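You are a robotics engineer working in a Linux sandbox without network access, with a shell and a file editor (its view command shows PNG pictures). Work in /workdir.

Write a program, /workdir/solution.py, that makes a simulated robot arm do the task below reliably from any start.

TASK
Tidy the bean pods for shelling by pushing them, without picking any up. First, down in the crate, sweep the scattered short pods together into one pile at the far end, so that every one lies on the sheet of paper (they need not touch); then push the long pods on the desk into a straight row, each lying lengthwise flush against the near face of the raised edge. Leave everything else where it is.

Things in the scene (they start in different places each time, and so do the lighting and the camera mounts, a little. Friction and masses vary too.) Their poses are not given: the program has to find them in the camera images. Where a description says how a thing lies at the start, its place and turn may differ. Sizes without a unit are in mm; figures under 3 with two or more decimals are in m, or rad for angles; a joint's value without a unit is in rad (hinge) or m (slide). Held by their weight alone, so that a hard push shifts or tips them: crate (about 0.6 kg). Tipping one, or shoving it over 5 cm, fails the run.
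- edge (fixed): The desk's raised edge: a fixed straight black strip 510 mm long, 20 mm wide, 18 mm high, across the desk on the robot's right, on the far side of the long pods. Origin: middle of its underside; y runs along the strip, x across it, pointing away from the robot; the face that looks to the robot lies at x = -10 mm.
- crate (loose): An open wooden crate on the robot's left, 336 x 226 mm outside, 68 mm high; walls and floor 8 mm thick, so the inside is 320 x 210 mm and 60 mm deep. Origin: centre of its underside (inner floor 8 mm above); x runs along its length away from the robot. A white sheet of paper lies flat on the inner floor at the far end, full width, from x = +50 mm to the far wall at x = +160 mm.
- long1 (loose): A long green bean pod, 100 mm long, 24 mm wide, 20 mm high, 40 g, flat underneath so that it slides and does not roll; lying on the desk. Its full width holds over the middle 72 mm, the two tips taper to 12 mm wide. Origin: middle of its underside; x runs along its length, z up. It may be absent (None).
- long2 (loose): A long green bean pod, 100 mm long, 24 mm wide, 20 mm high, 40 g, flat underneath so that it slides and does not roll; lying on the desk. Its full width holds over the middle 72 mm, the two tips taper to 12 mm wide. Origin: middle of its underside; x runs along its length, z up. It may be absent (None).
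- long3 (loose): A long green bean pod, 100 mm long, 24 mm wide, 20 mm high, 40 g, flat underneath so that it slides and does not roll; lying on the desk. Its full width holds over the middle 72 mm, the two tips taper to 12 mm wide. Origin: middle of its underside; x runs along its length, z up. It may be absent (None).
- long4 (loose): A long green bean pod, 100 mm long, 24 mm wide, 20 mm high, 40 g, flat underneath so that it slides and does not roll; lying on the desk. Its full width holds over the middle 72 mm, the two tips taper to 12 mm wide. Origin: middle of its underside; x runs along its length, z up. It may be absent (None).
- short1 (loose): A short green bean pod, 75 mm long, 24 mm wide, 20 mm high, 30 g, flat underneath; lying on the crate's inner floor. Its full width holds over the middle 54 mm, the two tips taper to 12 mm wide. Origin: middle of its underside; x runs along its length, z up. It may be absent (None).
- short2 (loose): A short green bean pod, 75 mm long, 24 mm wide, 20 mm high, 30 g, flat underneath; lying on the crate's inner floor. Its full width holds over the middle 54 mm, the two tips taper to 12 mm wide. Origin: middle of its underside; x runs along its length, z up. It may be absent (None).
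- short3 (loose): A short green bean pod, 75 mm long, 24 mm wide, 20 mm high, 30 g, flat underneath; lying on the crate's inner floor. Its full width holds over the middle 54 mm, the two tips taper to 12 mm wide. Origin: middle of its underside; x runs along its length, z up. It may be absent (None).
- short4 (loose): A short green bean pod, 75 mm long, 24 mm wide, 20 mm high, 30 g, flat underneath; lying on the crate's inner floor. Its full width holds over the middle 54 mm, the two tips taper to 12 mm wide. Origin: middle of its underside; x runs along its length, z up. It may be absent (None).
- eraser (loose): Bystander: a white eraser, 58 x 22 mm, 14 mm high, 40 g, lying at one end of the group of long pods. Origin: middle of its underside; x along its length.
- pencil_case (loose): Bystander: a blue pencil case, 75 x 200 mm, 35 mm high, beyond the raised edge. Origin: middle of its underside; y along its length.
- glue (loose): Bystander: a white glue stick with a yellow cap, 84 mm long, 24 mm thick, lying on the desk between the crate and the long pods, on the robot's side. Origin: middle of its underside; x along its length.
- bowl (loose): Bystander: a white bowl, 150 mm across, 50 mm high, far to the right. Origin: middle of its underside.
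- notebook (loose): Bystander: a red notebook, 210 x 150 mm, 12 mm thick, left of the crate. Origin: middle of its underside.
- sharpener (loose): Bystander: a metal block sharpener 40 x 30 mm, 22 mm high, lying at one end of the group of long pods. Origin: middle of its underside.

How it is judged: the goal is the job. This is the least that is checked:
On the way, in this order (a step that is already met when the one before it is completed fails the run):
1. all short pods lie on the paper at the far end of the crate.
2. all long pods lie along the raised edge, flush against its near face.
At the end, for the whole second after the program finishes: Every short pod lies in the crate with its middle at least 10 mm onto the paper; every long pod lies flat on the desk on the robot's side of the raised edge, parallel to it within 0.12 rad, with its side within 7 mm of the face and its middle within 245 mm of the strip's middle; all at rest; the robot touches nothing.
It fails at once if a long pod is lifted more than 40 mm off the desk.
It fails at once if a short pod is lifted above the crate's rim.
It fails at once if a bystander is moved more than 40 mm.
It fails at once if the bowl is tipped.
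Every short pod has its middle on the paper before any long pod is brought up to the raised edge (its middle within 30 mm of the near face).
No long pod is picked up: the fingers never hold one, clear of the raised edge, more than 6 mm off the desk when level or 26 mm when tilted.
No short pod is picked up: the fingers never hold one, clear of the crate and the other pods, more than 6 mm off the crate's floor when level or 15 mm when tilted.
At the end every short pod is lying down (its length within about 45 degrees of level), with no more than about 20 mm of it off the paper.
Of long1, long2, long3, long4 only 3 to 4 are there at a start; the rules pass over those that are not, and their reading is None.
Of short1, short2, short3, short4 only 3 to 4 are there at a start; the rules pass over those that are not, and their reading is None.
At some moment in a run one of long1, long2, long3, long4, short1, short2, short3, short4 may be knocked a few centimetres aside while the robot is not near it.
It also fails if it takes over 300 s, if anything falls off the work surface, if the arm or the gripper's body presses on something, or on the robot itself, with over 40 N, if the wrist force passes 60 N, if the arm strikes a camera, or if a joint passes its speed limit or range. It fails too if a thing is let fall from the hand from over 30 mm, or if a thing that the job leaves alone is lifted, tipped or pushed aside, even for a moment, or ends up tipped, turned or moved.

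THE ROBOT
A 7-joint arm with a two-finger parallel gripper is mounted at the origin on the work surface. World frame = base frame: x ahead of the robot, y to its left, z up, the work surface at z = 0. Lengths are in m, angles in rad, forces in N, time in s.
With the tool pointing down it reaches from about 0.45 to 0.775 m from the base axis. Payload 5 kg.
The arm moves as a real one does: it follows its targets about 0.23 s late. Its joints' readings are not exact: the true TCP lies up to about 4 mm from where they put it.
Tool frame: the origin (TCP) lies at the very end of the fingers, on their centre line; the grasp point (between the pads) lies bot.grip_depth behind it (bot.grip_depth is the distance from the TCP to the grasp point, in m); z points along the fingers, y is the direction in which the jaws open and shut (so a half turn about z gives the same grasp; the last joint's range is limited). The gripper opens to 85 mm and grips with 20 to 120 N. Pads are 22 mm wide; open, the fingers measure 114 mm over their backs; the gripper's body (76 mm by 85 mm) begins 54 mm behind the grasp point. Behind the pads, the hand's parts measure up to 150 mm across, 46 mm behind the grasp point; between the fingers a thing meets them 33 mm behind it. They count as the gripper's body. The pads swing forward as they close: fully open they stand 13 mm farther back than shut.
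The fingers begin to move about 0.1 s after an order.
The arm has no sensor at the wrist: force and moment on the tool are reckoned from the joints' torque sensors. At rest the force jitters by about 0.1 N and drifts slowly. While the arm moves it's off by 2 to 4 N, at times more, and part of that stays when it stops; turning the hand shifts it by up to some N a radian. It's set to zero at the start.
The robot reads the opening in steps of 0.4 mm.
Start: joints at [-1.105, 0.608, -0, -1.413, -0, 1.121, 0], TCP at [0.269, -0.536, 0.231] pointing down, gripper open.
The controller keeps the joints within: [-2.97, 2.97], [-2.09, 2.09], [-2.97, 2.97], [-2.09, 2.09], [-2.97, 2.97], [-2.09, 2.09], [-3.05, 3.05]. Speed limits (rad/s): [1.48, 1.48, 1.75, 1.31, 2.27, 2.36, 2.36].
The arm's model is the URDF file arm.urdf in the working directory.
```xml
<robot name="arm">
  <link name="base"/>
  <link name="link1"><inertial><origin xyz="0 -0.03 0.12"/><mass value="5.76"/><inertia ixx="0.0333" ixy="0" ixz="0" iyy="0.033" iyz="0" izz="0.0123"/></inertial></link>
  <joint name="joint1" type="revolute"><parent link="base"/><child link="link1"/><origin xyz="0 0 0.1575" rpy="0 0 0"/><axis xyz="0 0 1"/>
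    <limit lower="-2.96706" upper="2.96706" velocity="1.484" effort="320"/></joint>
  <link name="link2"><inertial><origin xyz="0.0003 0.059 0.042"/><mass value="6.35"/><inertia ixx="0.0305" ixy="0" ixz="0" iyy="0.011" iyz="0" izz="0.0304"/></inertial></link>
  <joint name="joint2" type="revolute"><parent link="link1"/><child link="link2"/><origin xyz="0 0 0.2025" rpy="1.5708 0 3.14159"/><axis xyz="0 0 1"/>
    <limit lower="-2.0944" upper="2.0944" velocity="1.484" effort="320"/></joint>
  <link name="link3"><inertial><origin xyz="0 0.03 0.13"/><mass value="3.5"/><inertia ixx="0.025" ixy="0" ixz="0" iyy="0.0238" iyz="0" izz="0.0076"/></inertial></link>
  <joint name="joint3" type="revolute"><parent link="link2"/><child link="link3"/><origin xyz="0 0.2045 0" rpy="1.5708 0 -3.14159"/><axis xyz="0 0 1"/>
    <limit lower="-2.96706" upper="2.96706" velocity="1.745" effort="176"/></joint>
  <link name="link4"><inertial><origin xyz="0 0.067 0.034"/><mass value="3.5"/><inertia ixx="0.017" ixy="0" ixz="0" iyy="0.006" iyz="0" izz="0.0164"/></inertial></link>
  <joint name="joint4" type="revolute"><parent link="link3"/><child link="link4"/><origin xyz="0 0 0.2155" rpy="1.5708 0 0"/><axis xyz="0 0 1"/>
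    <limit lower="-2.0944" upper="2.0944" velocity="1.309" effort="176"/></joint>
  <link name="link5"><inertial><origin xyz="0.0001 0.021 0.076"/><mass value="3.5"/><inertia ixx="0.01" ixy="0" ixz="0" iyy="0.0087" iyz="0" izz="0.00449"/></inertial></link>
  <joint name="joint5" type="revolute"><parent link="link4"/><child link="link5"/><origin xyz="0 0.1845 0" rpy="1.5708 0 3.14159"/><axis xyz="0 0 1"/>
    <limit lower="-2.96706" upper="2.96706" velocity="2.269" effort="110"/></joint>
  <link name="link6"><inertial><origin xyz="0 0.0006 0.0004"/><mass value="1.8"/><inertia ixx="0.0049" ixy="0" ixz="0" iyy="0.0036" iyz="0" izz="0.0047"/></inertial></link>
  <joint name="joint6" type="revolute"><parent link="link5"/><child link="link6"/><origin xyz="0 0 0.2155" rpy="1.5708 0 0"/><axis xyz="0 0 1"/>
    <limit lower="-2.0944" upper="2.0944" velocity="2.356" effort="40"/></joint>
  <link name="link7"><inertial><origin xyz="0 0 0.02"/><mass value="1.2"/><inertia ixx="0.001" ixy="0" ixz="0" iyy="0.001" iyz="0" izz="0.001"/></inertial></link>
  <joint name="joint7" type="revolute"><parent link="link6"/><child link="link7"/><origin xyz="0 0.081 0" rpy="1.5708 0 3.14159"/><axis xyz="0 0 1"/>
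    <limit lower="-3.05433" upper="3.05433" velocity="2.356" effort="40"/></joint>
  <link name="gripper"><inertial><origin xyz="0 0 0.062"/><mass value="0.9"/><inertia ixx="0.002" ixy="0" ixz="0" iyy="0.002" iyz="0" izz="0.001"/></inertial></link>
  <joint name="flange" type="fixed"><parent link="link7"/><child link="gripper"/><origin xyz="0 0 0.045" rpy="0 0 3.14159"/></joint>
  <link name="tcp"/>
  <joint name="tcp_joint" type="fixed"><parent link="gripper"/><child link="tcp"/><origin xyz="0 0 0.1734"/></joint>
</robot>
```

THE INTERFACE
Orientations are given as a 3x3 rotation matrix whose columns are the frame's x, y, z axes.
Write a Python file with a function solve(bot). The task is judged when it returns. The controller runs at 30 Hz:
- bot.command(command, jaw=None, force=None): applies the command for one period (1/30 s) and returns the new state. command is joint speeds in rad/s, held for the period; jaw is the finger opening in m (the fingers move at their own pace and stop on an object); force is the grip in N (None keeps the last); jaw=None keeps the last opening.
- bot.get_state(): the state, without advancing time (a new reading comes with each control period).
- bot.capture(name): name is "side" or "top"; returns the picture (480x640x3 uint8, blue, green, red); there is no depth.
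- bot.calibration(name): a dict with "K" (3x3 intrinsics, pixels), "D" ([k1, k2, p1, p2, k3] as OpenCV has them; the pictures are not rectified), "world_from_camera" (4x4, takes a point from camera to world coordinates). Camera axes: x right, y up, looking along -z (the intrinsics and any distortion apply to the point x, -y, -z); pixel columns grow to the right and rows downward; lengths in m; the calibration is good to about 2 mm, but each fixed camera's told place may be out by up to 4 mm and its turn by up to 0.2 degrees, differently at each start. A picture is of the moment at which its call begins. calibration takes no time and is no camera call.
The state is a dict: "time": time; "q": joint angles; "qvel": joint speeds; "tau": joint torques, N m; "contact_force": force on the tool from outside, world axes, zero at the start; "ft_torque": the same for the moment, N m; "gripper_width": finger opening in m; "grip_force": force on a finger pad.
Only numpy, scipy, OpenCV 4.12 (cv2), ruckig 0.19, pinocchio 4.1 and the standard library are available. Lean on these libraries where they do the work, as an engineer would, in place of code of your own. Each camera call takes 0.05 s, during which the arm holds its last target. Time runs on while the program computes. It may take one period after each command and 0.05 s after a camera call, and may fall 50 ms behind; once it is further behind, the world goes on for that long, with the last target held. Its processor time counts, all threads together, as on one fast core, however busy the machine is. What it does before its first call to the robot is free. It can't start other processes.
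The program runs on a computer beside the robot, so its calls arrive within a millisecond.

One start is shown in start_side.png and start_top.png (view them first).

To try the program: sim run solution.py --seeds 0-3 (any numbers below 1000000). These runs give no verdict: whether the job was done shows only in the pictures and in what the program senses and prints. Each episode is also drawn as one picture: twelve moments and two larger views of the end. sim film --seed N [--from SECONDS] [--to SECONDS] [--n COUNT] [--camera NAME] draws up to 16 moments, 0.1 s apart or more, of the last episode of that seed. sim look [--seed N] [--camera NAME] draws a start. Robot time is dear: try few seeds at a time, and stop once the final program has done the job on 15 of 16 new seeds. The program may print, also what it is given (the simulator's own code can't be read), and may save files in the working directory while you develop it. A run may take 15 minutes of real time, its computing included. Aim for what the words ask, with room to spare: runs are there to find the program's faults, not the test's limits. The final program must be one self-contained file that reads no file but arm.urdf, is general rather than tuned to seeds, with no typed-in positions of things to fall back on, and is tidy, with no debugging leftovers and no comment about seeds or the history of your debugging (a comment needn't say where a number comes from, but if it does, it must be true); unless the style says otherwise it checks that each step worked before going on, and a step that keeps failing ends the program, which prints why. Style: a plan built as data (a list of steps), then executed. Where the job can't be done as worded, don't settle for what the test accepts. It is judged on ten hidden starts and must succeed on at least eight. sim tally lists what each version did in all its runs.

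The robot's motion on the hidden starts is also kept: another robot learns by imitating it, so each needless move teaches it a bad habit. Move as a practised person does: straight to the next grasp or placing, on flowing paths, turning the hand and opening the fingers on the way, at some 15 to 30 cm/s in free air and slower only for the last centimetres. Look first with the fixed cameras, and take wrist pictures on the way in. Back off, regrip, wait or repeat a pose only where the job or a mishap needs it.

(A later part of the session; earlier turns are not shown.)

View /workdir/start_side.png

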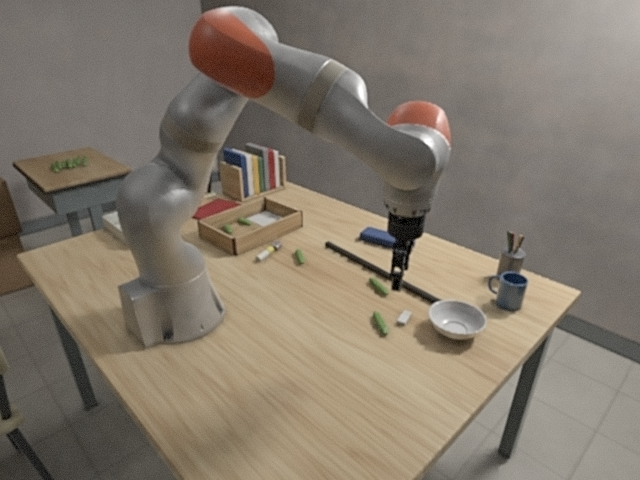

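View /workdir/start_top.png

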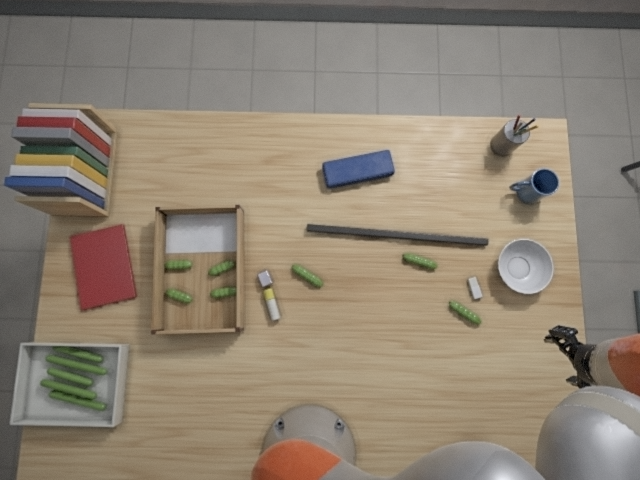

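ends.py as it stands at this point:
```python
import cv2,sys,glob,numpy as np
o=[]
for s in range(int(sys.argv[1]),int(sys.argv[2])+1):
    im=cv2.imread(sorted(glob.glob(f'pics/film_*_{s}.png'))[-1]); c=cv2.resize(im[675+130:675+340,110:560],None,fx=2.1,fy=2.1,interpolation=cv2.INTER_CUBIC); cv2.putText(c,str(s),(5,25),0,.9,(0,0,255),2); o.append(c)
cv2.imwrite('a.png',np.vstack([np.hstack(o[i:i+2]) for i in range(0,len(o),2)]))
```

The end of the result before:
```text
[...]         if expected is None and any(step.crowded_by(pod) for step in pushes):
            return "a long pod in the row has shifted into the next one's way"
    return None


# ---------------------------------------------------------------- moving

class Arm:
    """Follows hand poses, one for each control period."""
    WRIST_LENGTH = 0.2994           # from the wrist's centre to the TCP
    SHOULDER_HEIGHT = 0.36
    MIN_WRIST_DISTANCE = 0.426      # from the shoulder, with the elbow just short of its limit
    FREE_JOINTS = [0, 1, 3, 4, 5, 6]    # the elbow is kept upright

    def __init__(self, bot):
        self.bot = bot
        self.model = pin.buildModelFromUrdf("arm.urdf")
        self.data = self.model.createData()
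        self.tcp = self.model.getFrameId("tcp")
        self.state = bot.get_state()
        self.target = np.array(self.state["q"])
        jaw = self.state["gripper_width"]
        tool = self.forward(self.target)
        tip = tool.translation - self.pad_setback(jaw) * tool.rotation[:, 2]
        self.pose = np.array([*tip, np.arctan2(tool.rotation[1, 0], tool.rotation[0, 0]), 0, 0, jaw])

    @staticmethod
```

```bash
cd /workdir && python ends.py 4000 4007
```

View /workdir/a.png

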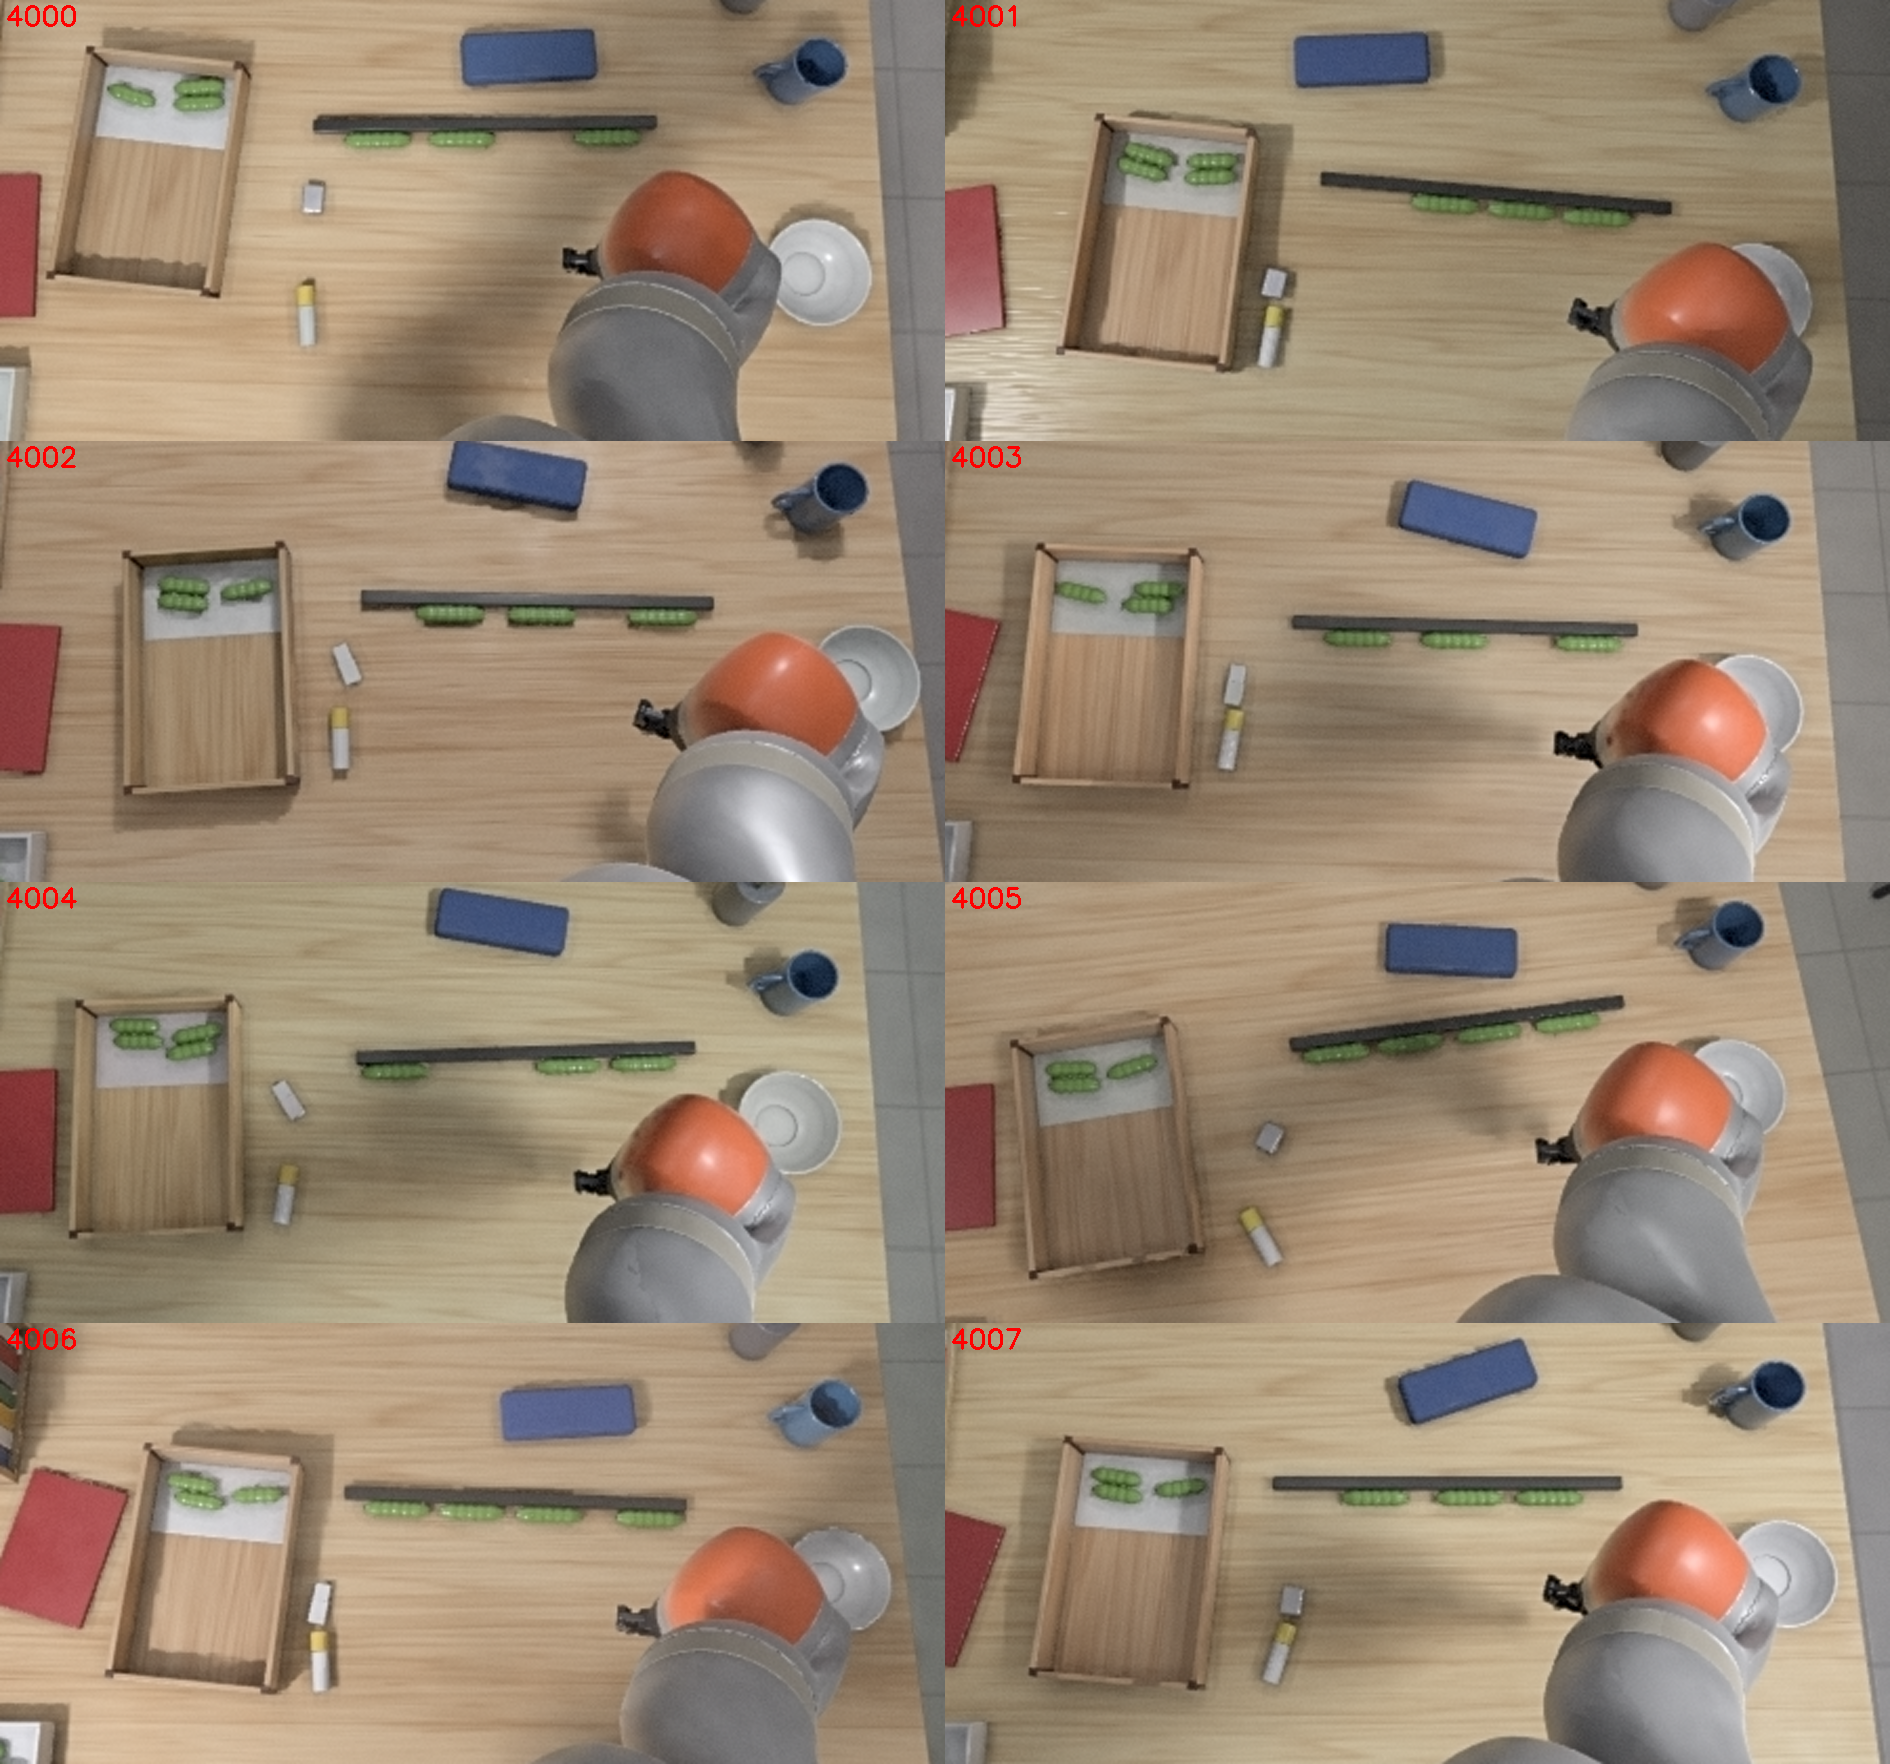

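```bash
cd /workdir && sim film --seed 4002 --from 8 --to 30 --n 16 --camera top
```

```bash
cd /workdir && sim run solution.py --seeds 4008-4015; python ends.py 4008 4015; sim tally | tail -2
```

```text
picture: /workdir/pics/part_2_4002.png
```

```text
seed 4008: ran (33.21 s, 0.06 s of it while the program computed)
  peaks (forces smoothed over 0.04 s; joint_speed as a share of its limit): {'wrist_N': 16.58, 'joint_speed': 0.88}
  printed:
      0.0 s: sweep 1 short pod(s) onto the paper
      7.2 s: sweep 2 short pod(s) onto the paper
     11.6 s: push a long pod to the edge
     16.8 s: push a long pod to the edge
             a long pod is not where the plan has it: planning again
     18.2 s: push a long pod to the edge
     22.0 s: push a long pod to the edge
     26.7 s: push a long pod to the edge
     30.4 s: withdraw and check
    Done: the short pods are on the paper, and the long pods in a row along the edge.
seed 4009: ran (30.72 s, 0.42 s of it while the program computed)
  peaks (forces smoothed over 0.04 s; joint_speed as a share of its limit): {'wrist_N': 16.1, 'joint_speed': 0.76}
  printed:
      0.0 s: sweep 1 short pod(s) onto the paper
      7.6 s: sweep 2 short pod(s) onto the paper
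     11.8 s: push a long pod to the edge
     19.1 s: push a long pod to the edge
     22.2 s: shift a long pod
     24.0 s: push a long pod to the edge
     28.0 s: withdraw and check
    Done: the short pods are on the paper, and the long pods in a row along the edge.
seed 4010: ran (30.39 s, 0.06 s of it while the program computed)
  peaks (forces smoothed over 0.04 s; joint_speed as a share of its limit): {'wrist_N': 16.65, 'joint_speed': 0.67}
  printed:
      0.0 s: sweep 2 short pod(s) onto the paper
      6.6 s: sweep 2 short pod(s) onto the paper
     10.7 s: push a long pod to the edge
     15.9 s: push a long pod to the edge
     19.8 s: push a long pod to the edge
     24.0 s: push a long pod to the edge
     27.6 s: withdraw and check
    Done: the short pods are on the paper, and the long pods in a row along the edge.
seed 4011: ran (33.58 s, 0.82 s of it while the program computed)
  peaks (forces smoothed over 0.04 s; joint_speed as a share of its limit): {'wrist_N': 15.28, 'joint_speed': 0.74}
  printed:
      0.0 s: sweep 1 short pod(s) onto the paper
      7.0 s: sweep 2 short pod(s) onto the paper
     11.2 s: push a long pod to the edge
     17.3 s: push a long pod to the edge
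     21.7 s: push a long pod to the edge
     26.6 s: push a long pod to the edge
     30.8 s: withdraw and check
    Done: the short pods are on the paper, and the long pods in a row along the edge.
seed 4012: ran (24.66 s, 0.29 s of it while the program computed)
  peaks (forces smoothed over 0.04 s; joint_speed as a share of its limit): {'wrist_N': 15.79, 'joint_speed': 0.69}
  printed:
      0.0 s: sweep 1 short pod(s) onto the paper
      7.1 s: sweep 2 short pod(s) onto the paper
     11.3 s: push a long pod to the edge
     15.3 s: push a long pod to the edge
     19.2 s: push a long pod to the edge
     22.1 s: withdraw and check
    Done: the short pods are on the paper, and the long pods in a row along the edge.
seed 4013: ran (34.58 s, 0.61 s of it while the program computed)
  peaks (forces smoothed over 0.04 s; joint_speed as a share of its limit): {'wrist_N': 15.25, 'joint_speed': 0.63}
  printed:
      0.0 s: sweep 2 short pod(s) onto the paper
      7.7 s: sweep 2 short pod(s) onto the paper
     11.8 s: push a long pod to the edge
     17.7 s: push a long pod to the edge
     22.7 s: push a long pod to the edge
     26.2 s: push a long pod to the edge
     31.7 s: withdraw and check
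    Done: the short pods are on the paper, and the long pods in a row along the edge.
seed 4014: ran (34.18 s, 0.54 s of it while the program computed)
  peaks (forces smoothed over 0.04 s; joint_speed as a share of its limit): {'wrist_N': 17.07, 'joint_speed': 0.63}
  printed:
      0.0 s: sweep 2 short pod(s) onto the paper
      7.2 s: sweep 2 short pod(s) onto the paper
     11.3 s: push a long pod to the edge
     15.6 s: push a long pod to the edge
     19.7 s: push a long pod to the edge
     24.0 s: shift a long pod
     26.5 s: push a long pod to the edge
     30.8 s: withdraw and check
    Done: the short pods are on the paper, and the long pods in a row along the edge.
seed 4015: ran (38.88 s, 0.35 s of it while the program computed)
  peaks (forces smoothed over 0.04 s; joint_speed as a share of its limit): {'wrist_N': 16.91, 'joint_speed': 0.73}
  printed:
      0.0 s: sweep 2 short pod(s) onto the paper
      7.1 s: sweep 1 short pod(s) onto the paper
     11.4 s: shift a long pod
     14.6 s: push a long pod to the edge
     19.8 s: push a long pod to the edge
     25.3 s: push a long pod to the edge
             a short pod is out of place: planning again
     26.3 s: sweep 1 short pod(s) onto the paper
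     30.2 s: push a long pod to the edge
     36.1 s: withdraw and check
    Done: the short pods are on the paper, and the long pods in a row along the edge.
seed 4008 drawn, picture: /workdir/pics/film_137_4008.png
seed 4009 drawn, picture: /workdir/pics/film_137_4009.png
seed 4010 drawn, picture: /workdir/pics/film_137_4010.png
seed 4011 drawn, picture: /workdir/pics/film_137_4011.png
seed 4012 drawn, picture: /workdir/pics/film_137_4012.png
seed 4013 drawn, picture: /workdir/pics/film_137_4013.png
seed 4014 drawn, picture: /workdir/pics/film_137_4014.png
seed 4015 drawn, picture: /workdir/pics/film_137_4015.png
8 run
version 12, dev.py: 3 runs, on seeds 3009,3013-3014; peak wrist force 16 N, highest fall 0 mm, largest shift of a thing to be left alone 0 mm
version 13, solution.py as it stands: 16 runs, on seeds 4000-4015; peak wrist force 19 N, highest fall 0 mm, largest shift of a thing to be left alone 0 mm
```

View /workdir/a.png

View /workdir/pics/part_2_4002.png

```bash
cd /workdir && sim film --seed 4015 --from 8 --to 38 --n 16 --camera top; sim film --seed 4008 --from 8 --to 20 --n 12 --camera top
```

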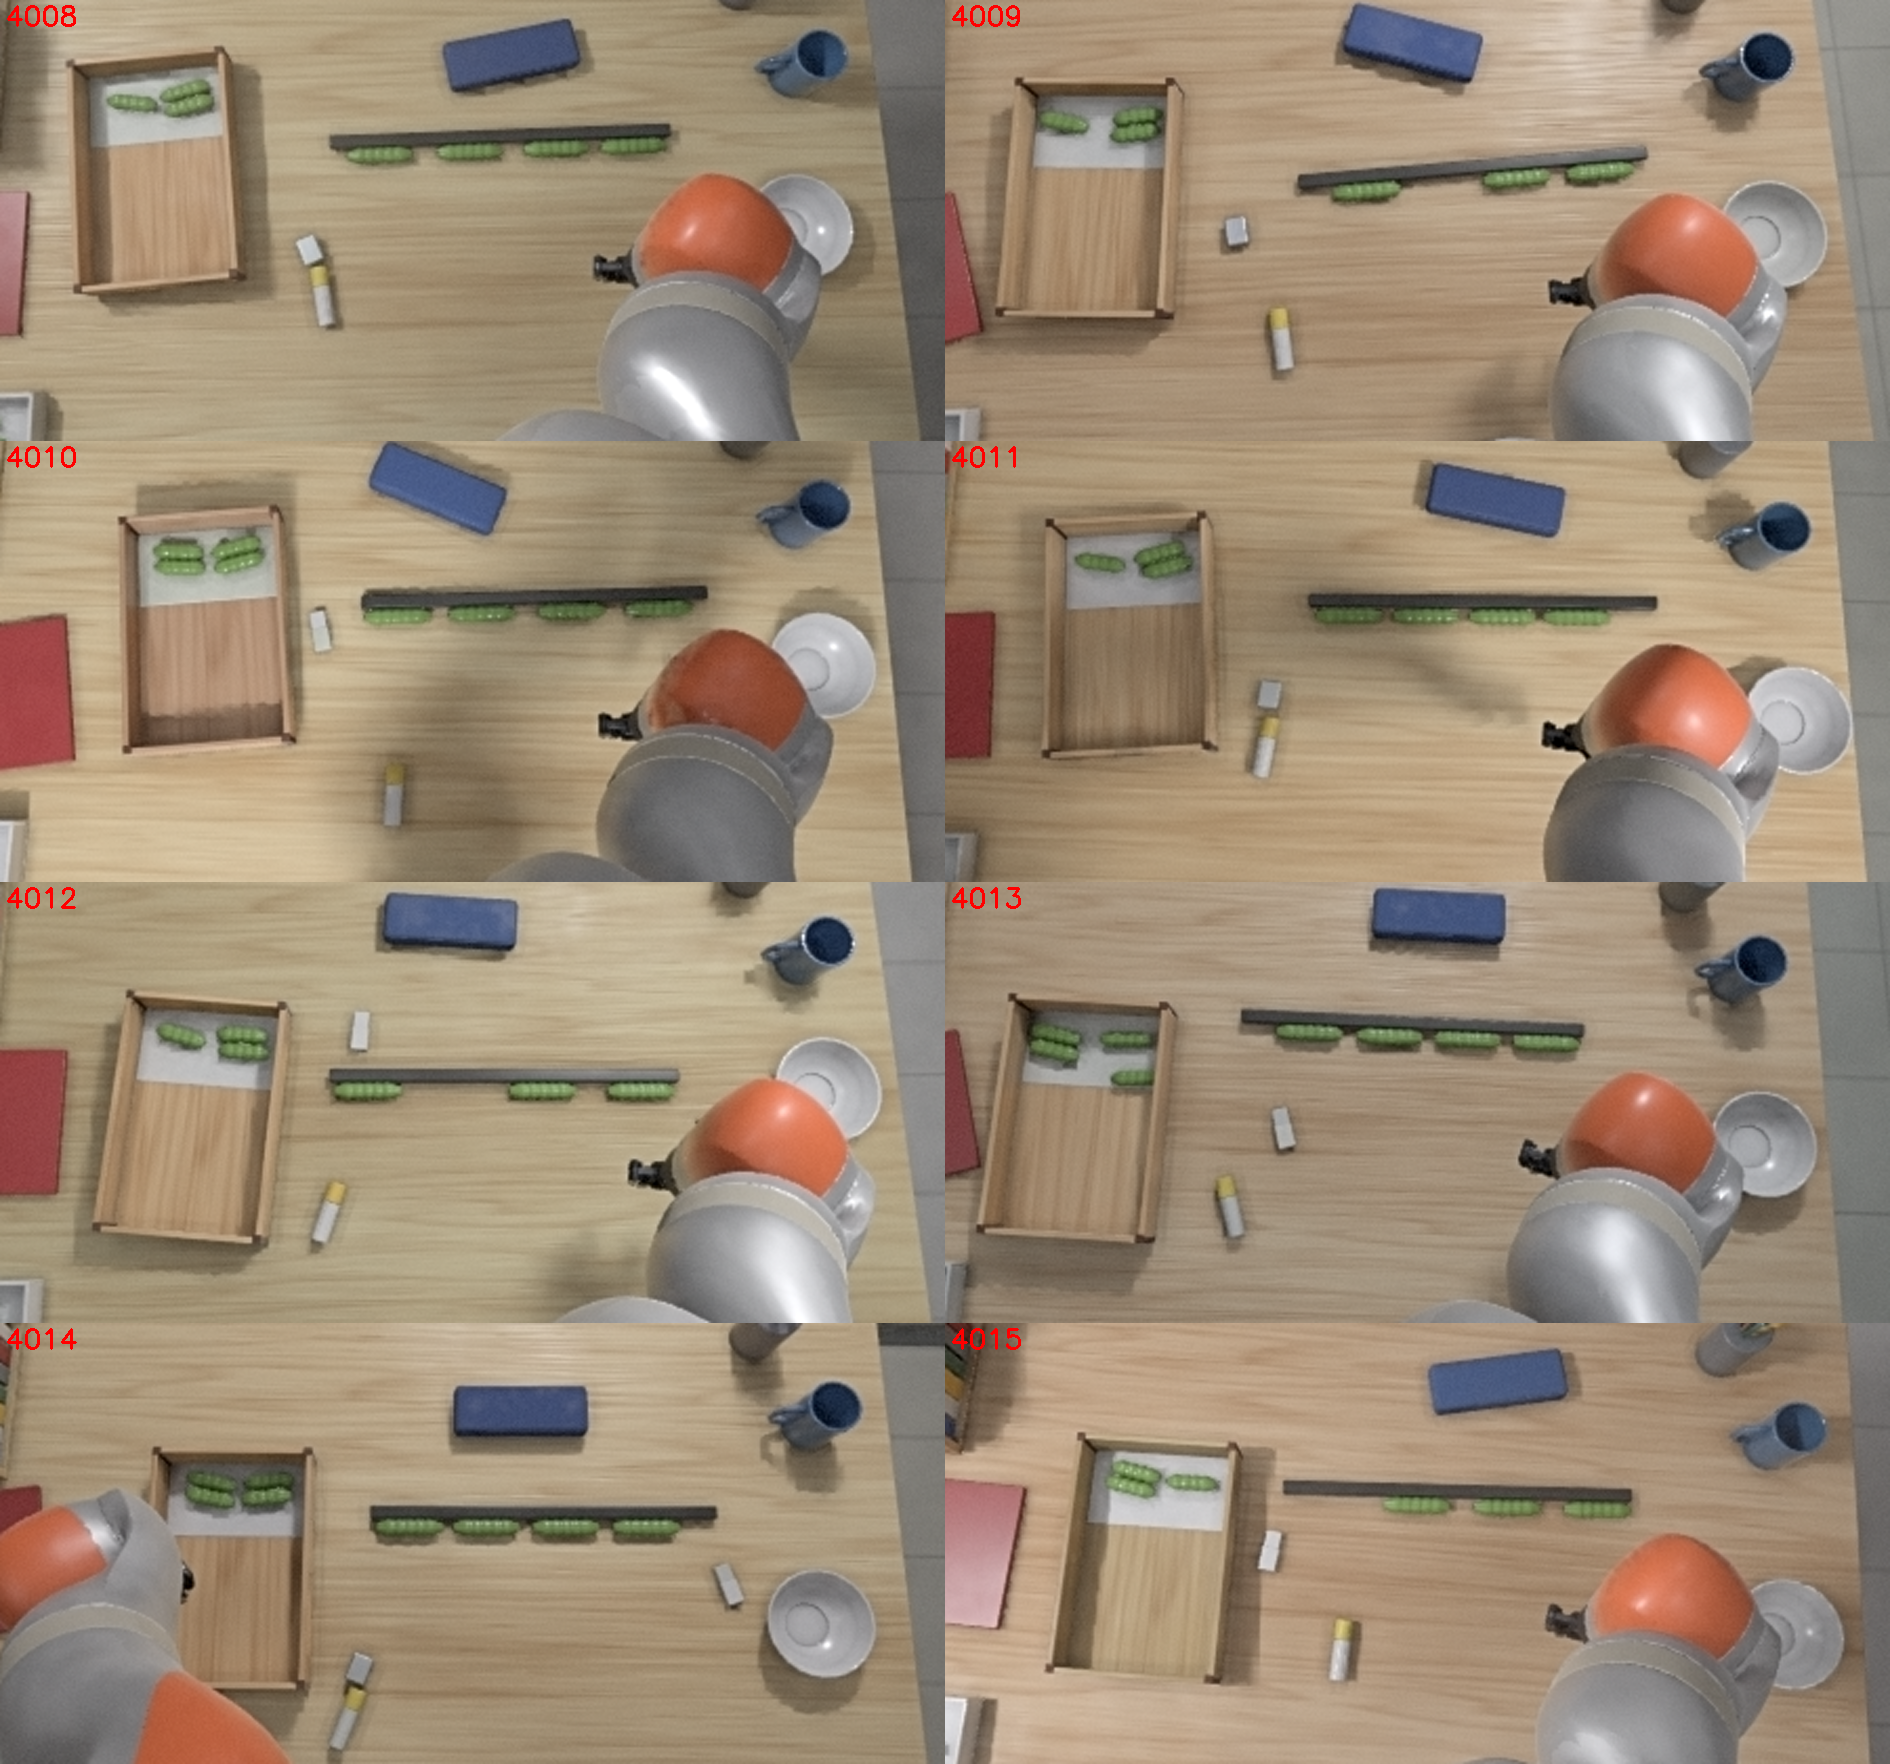

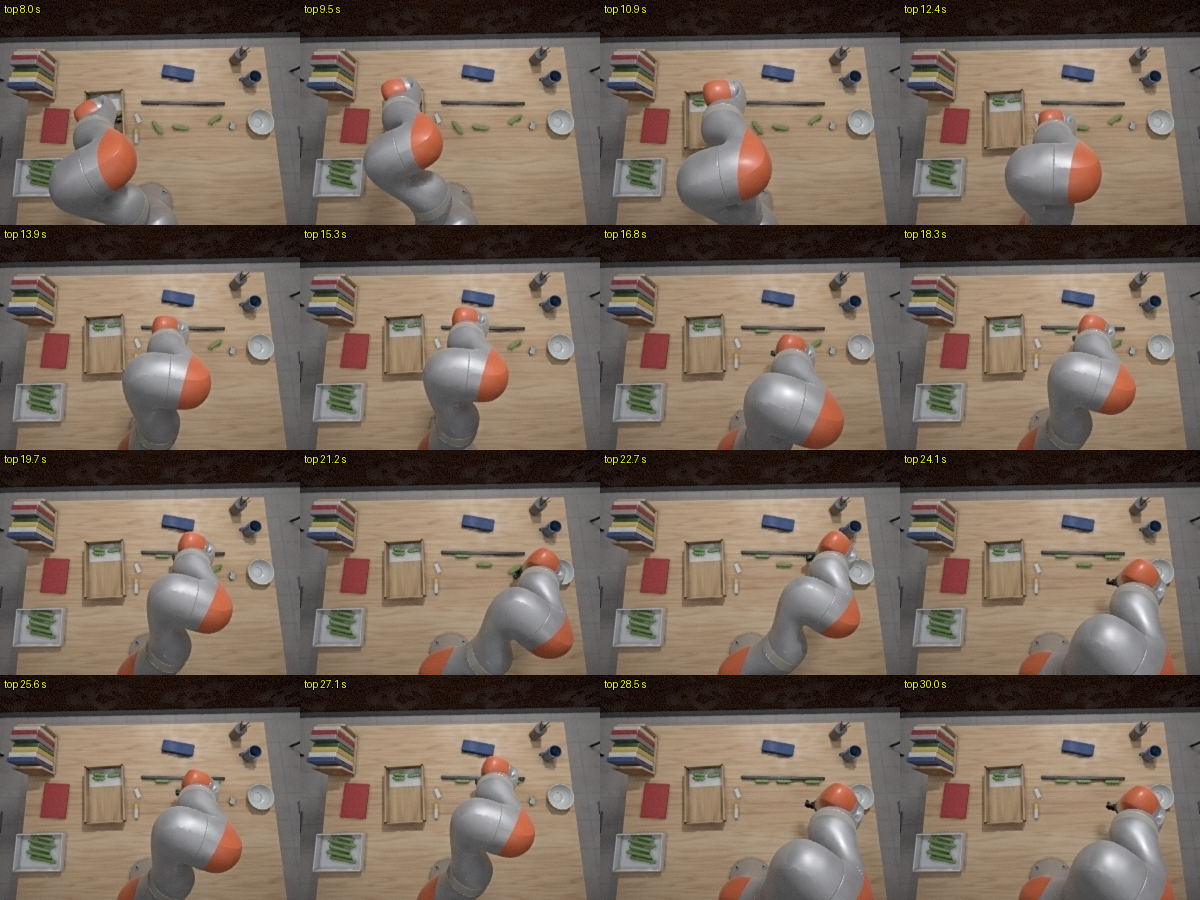

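```text
picture: /workdir/pics/part_3_4015.png
picture: /workdir/pics/part_4_4008.png
```

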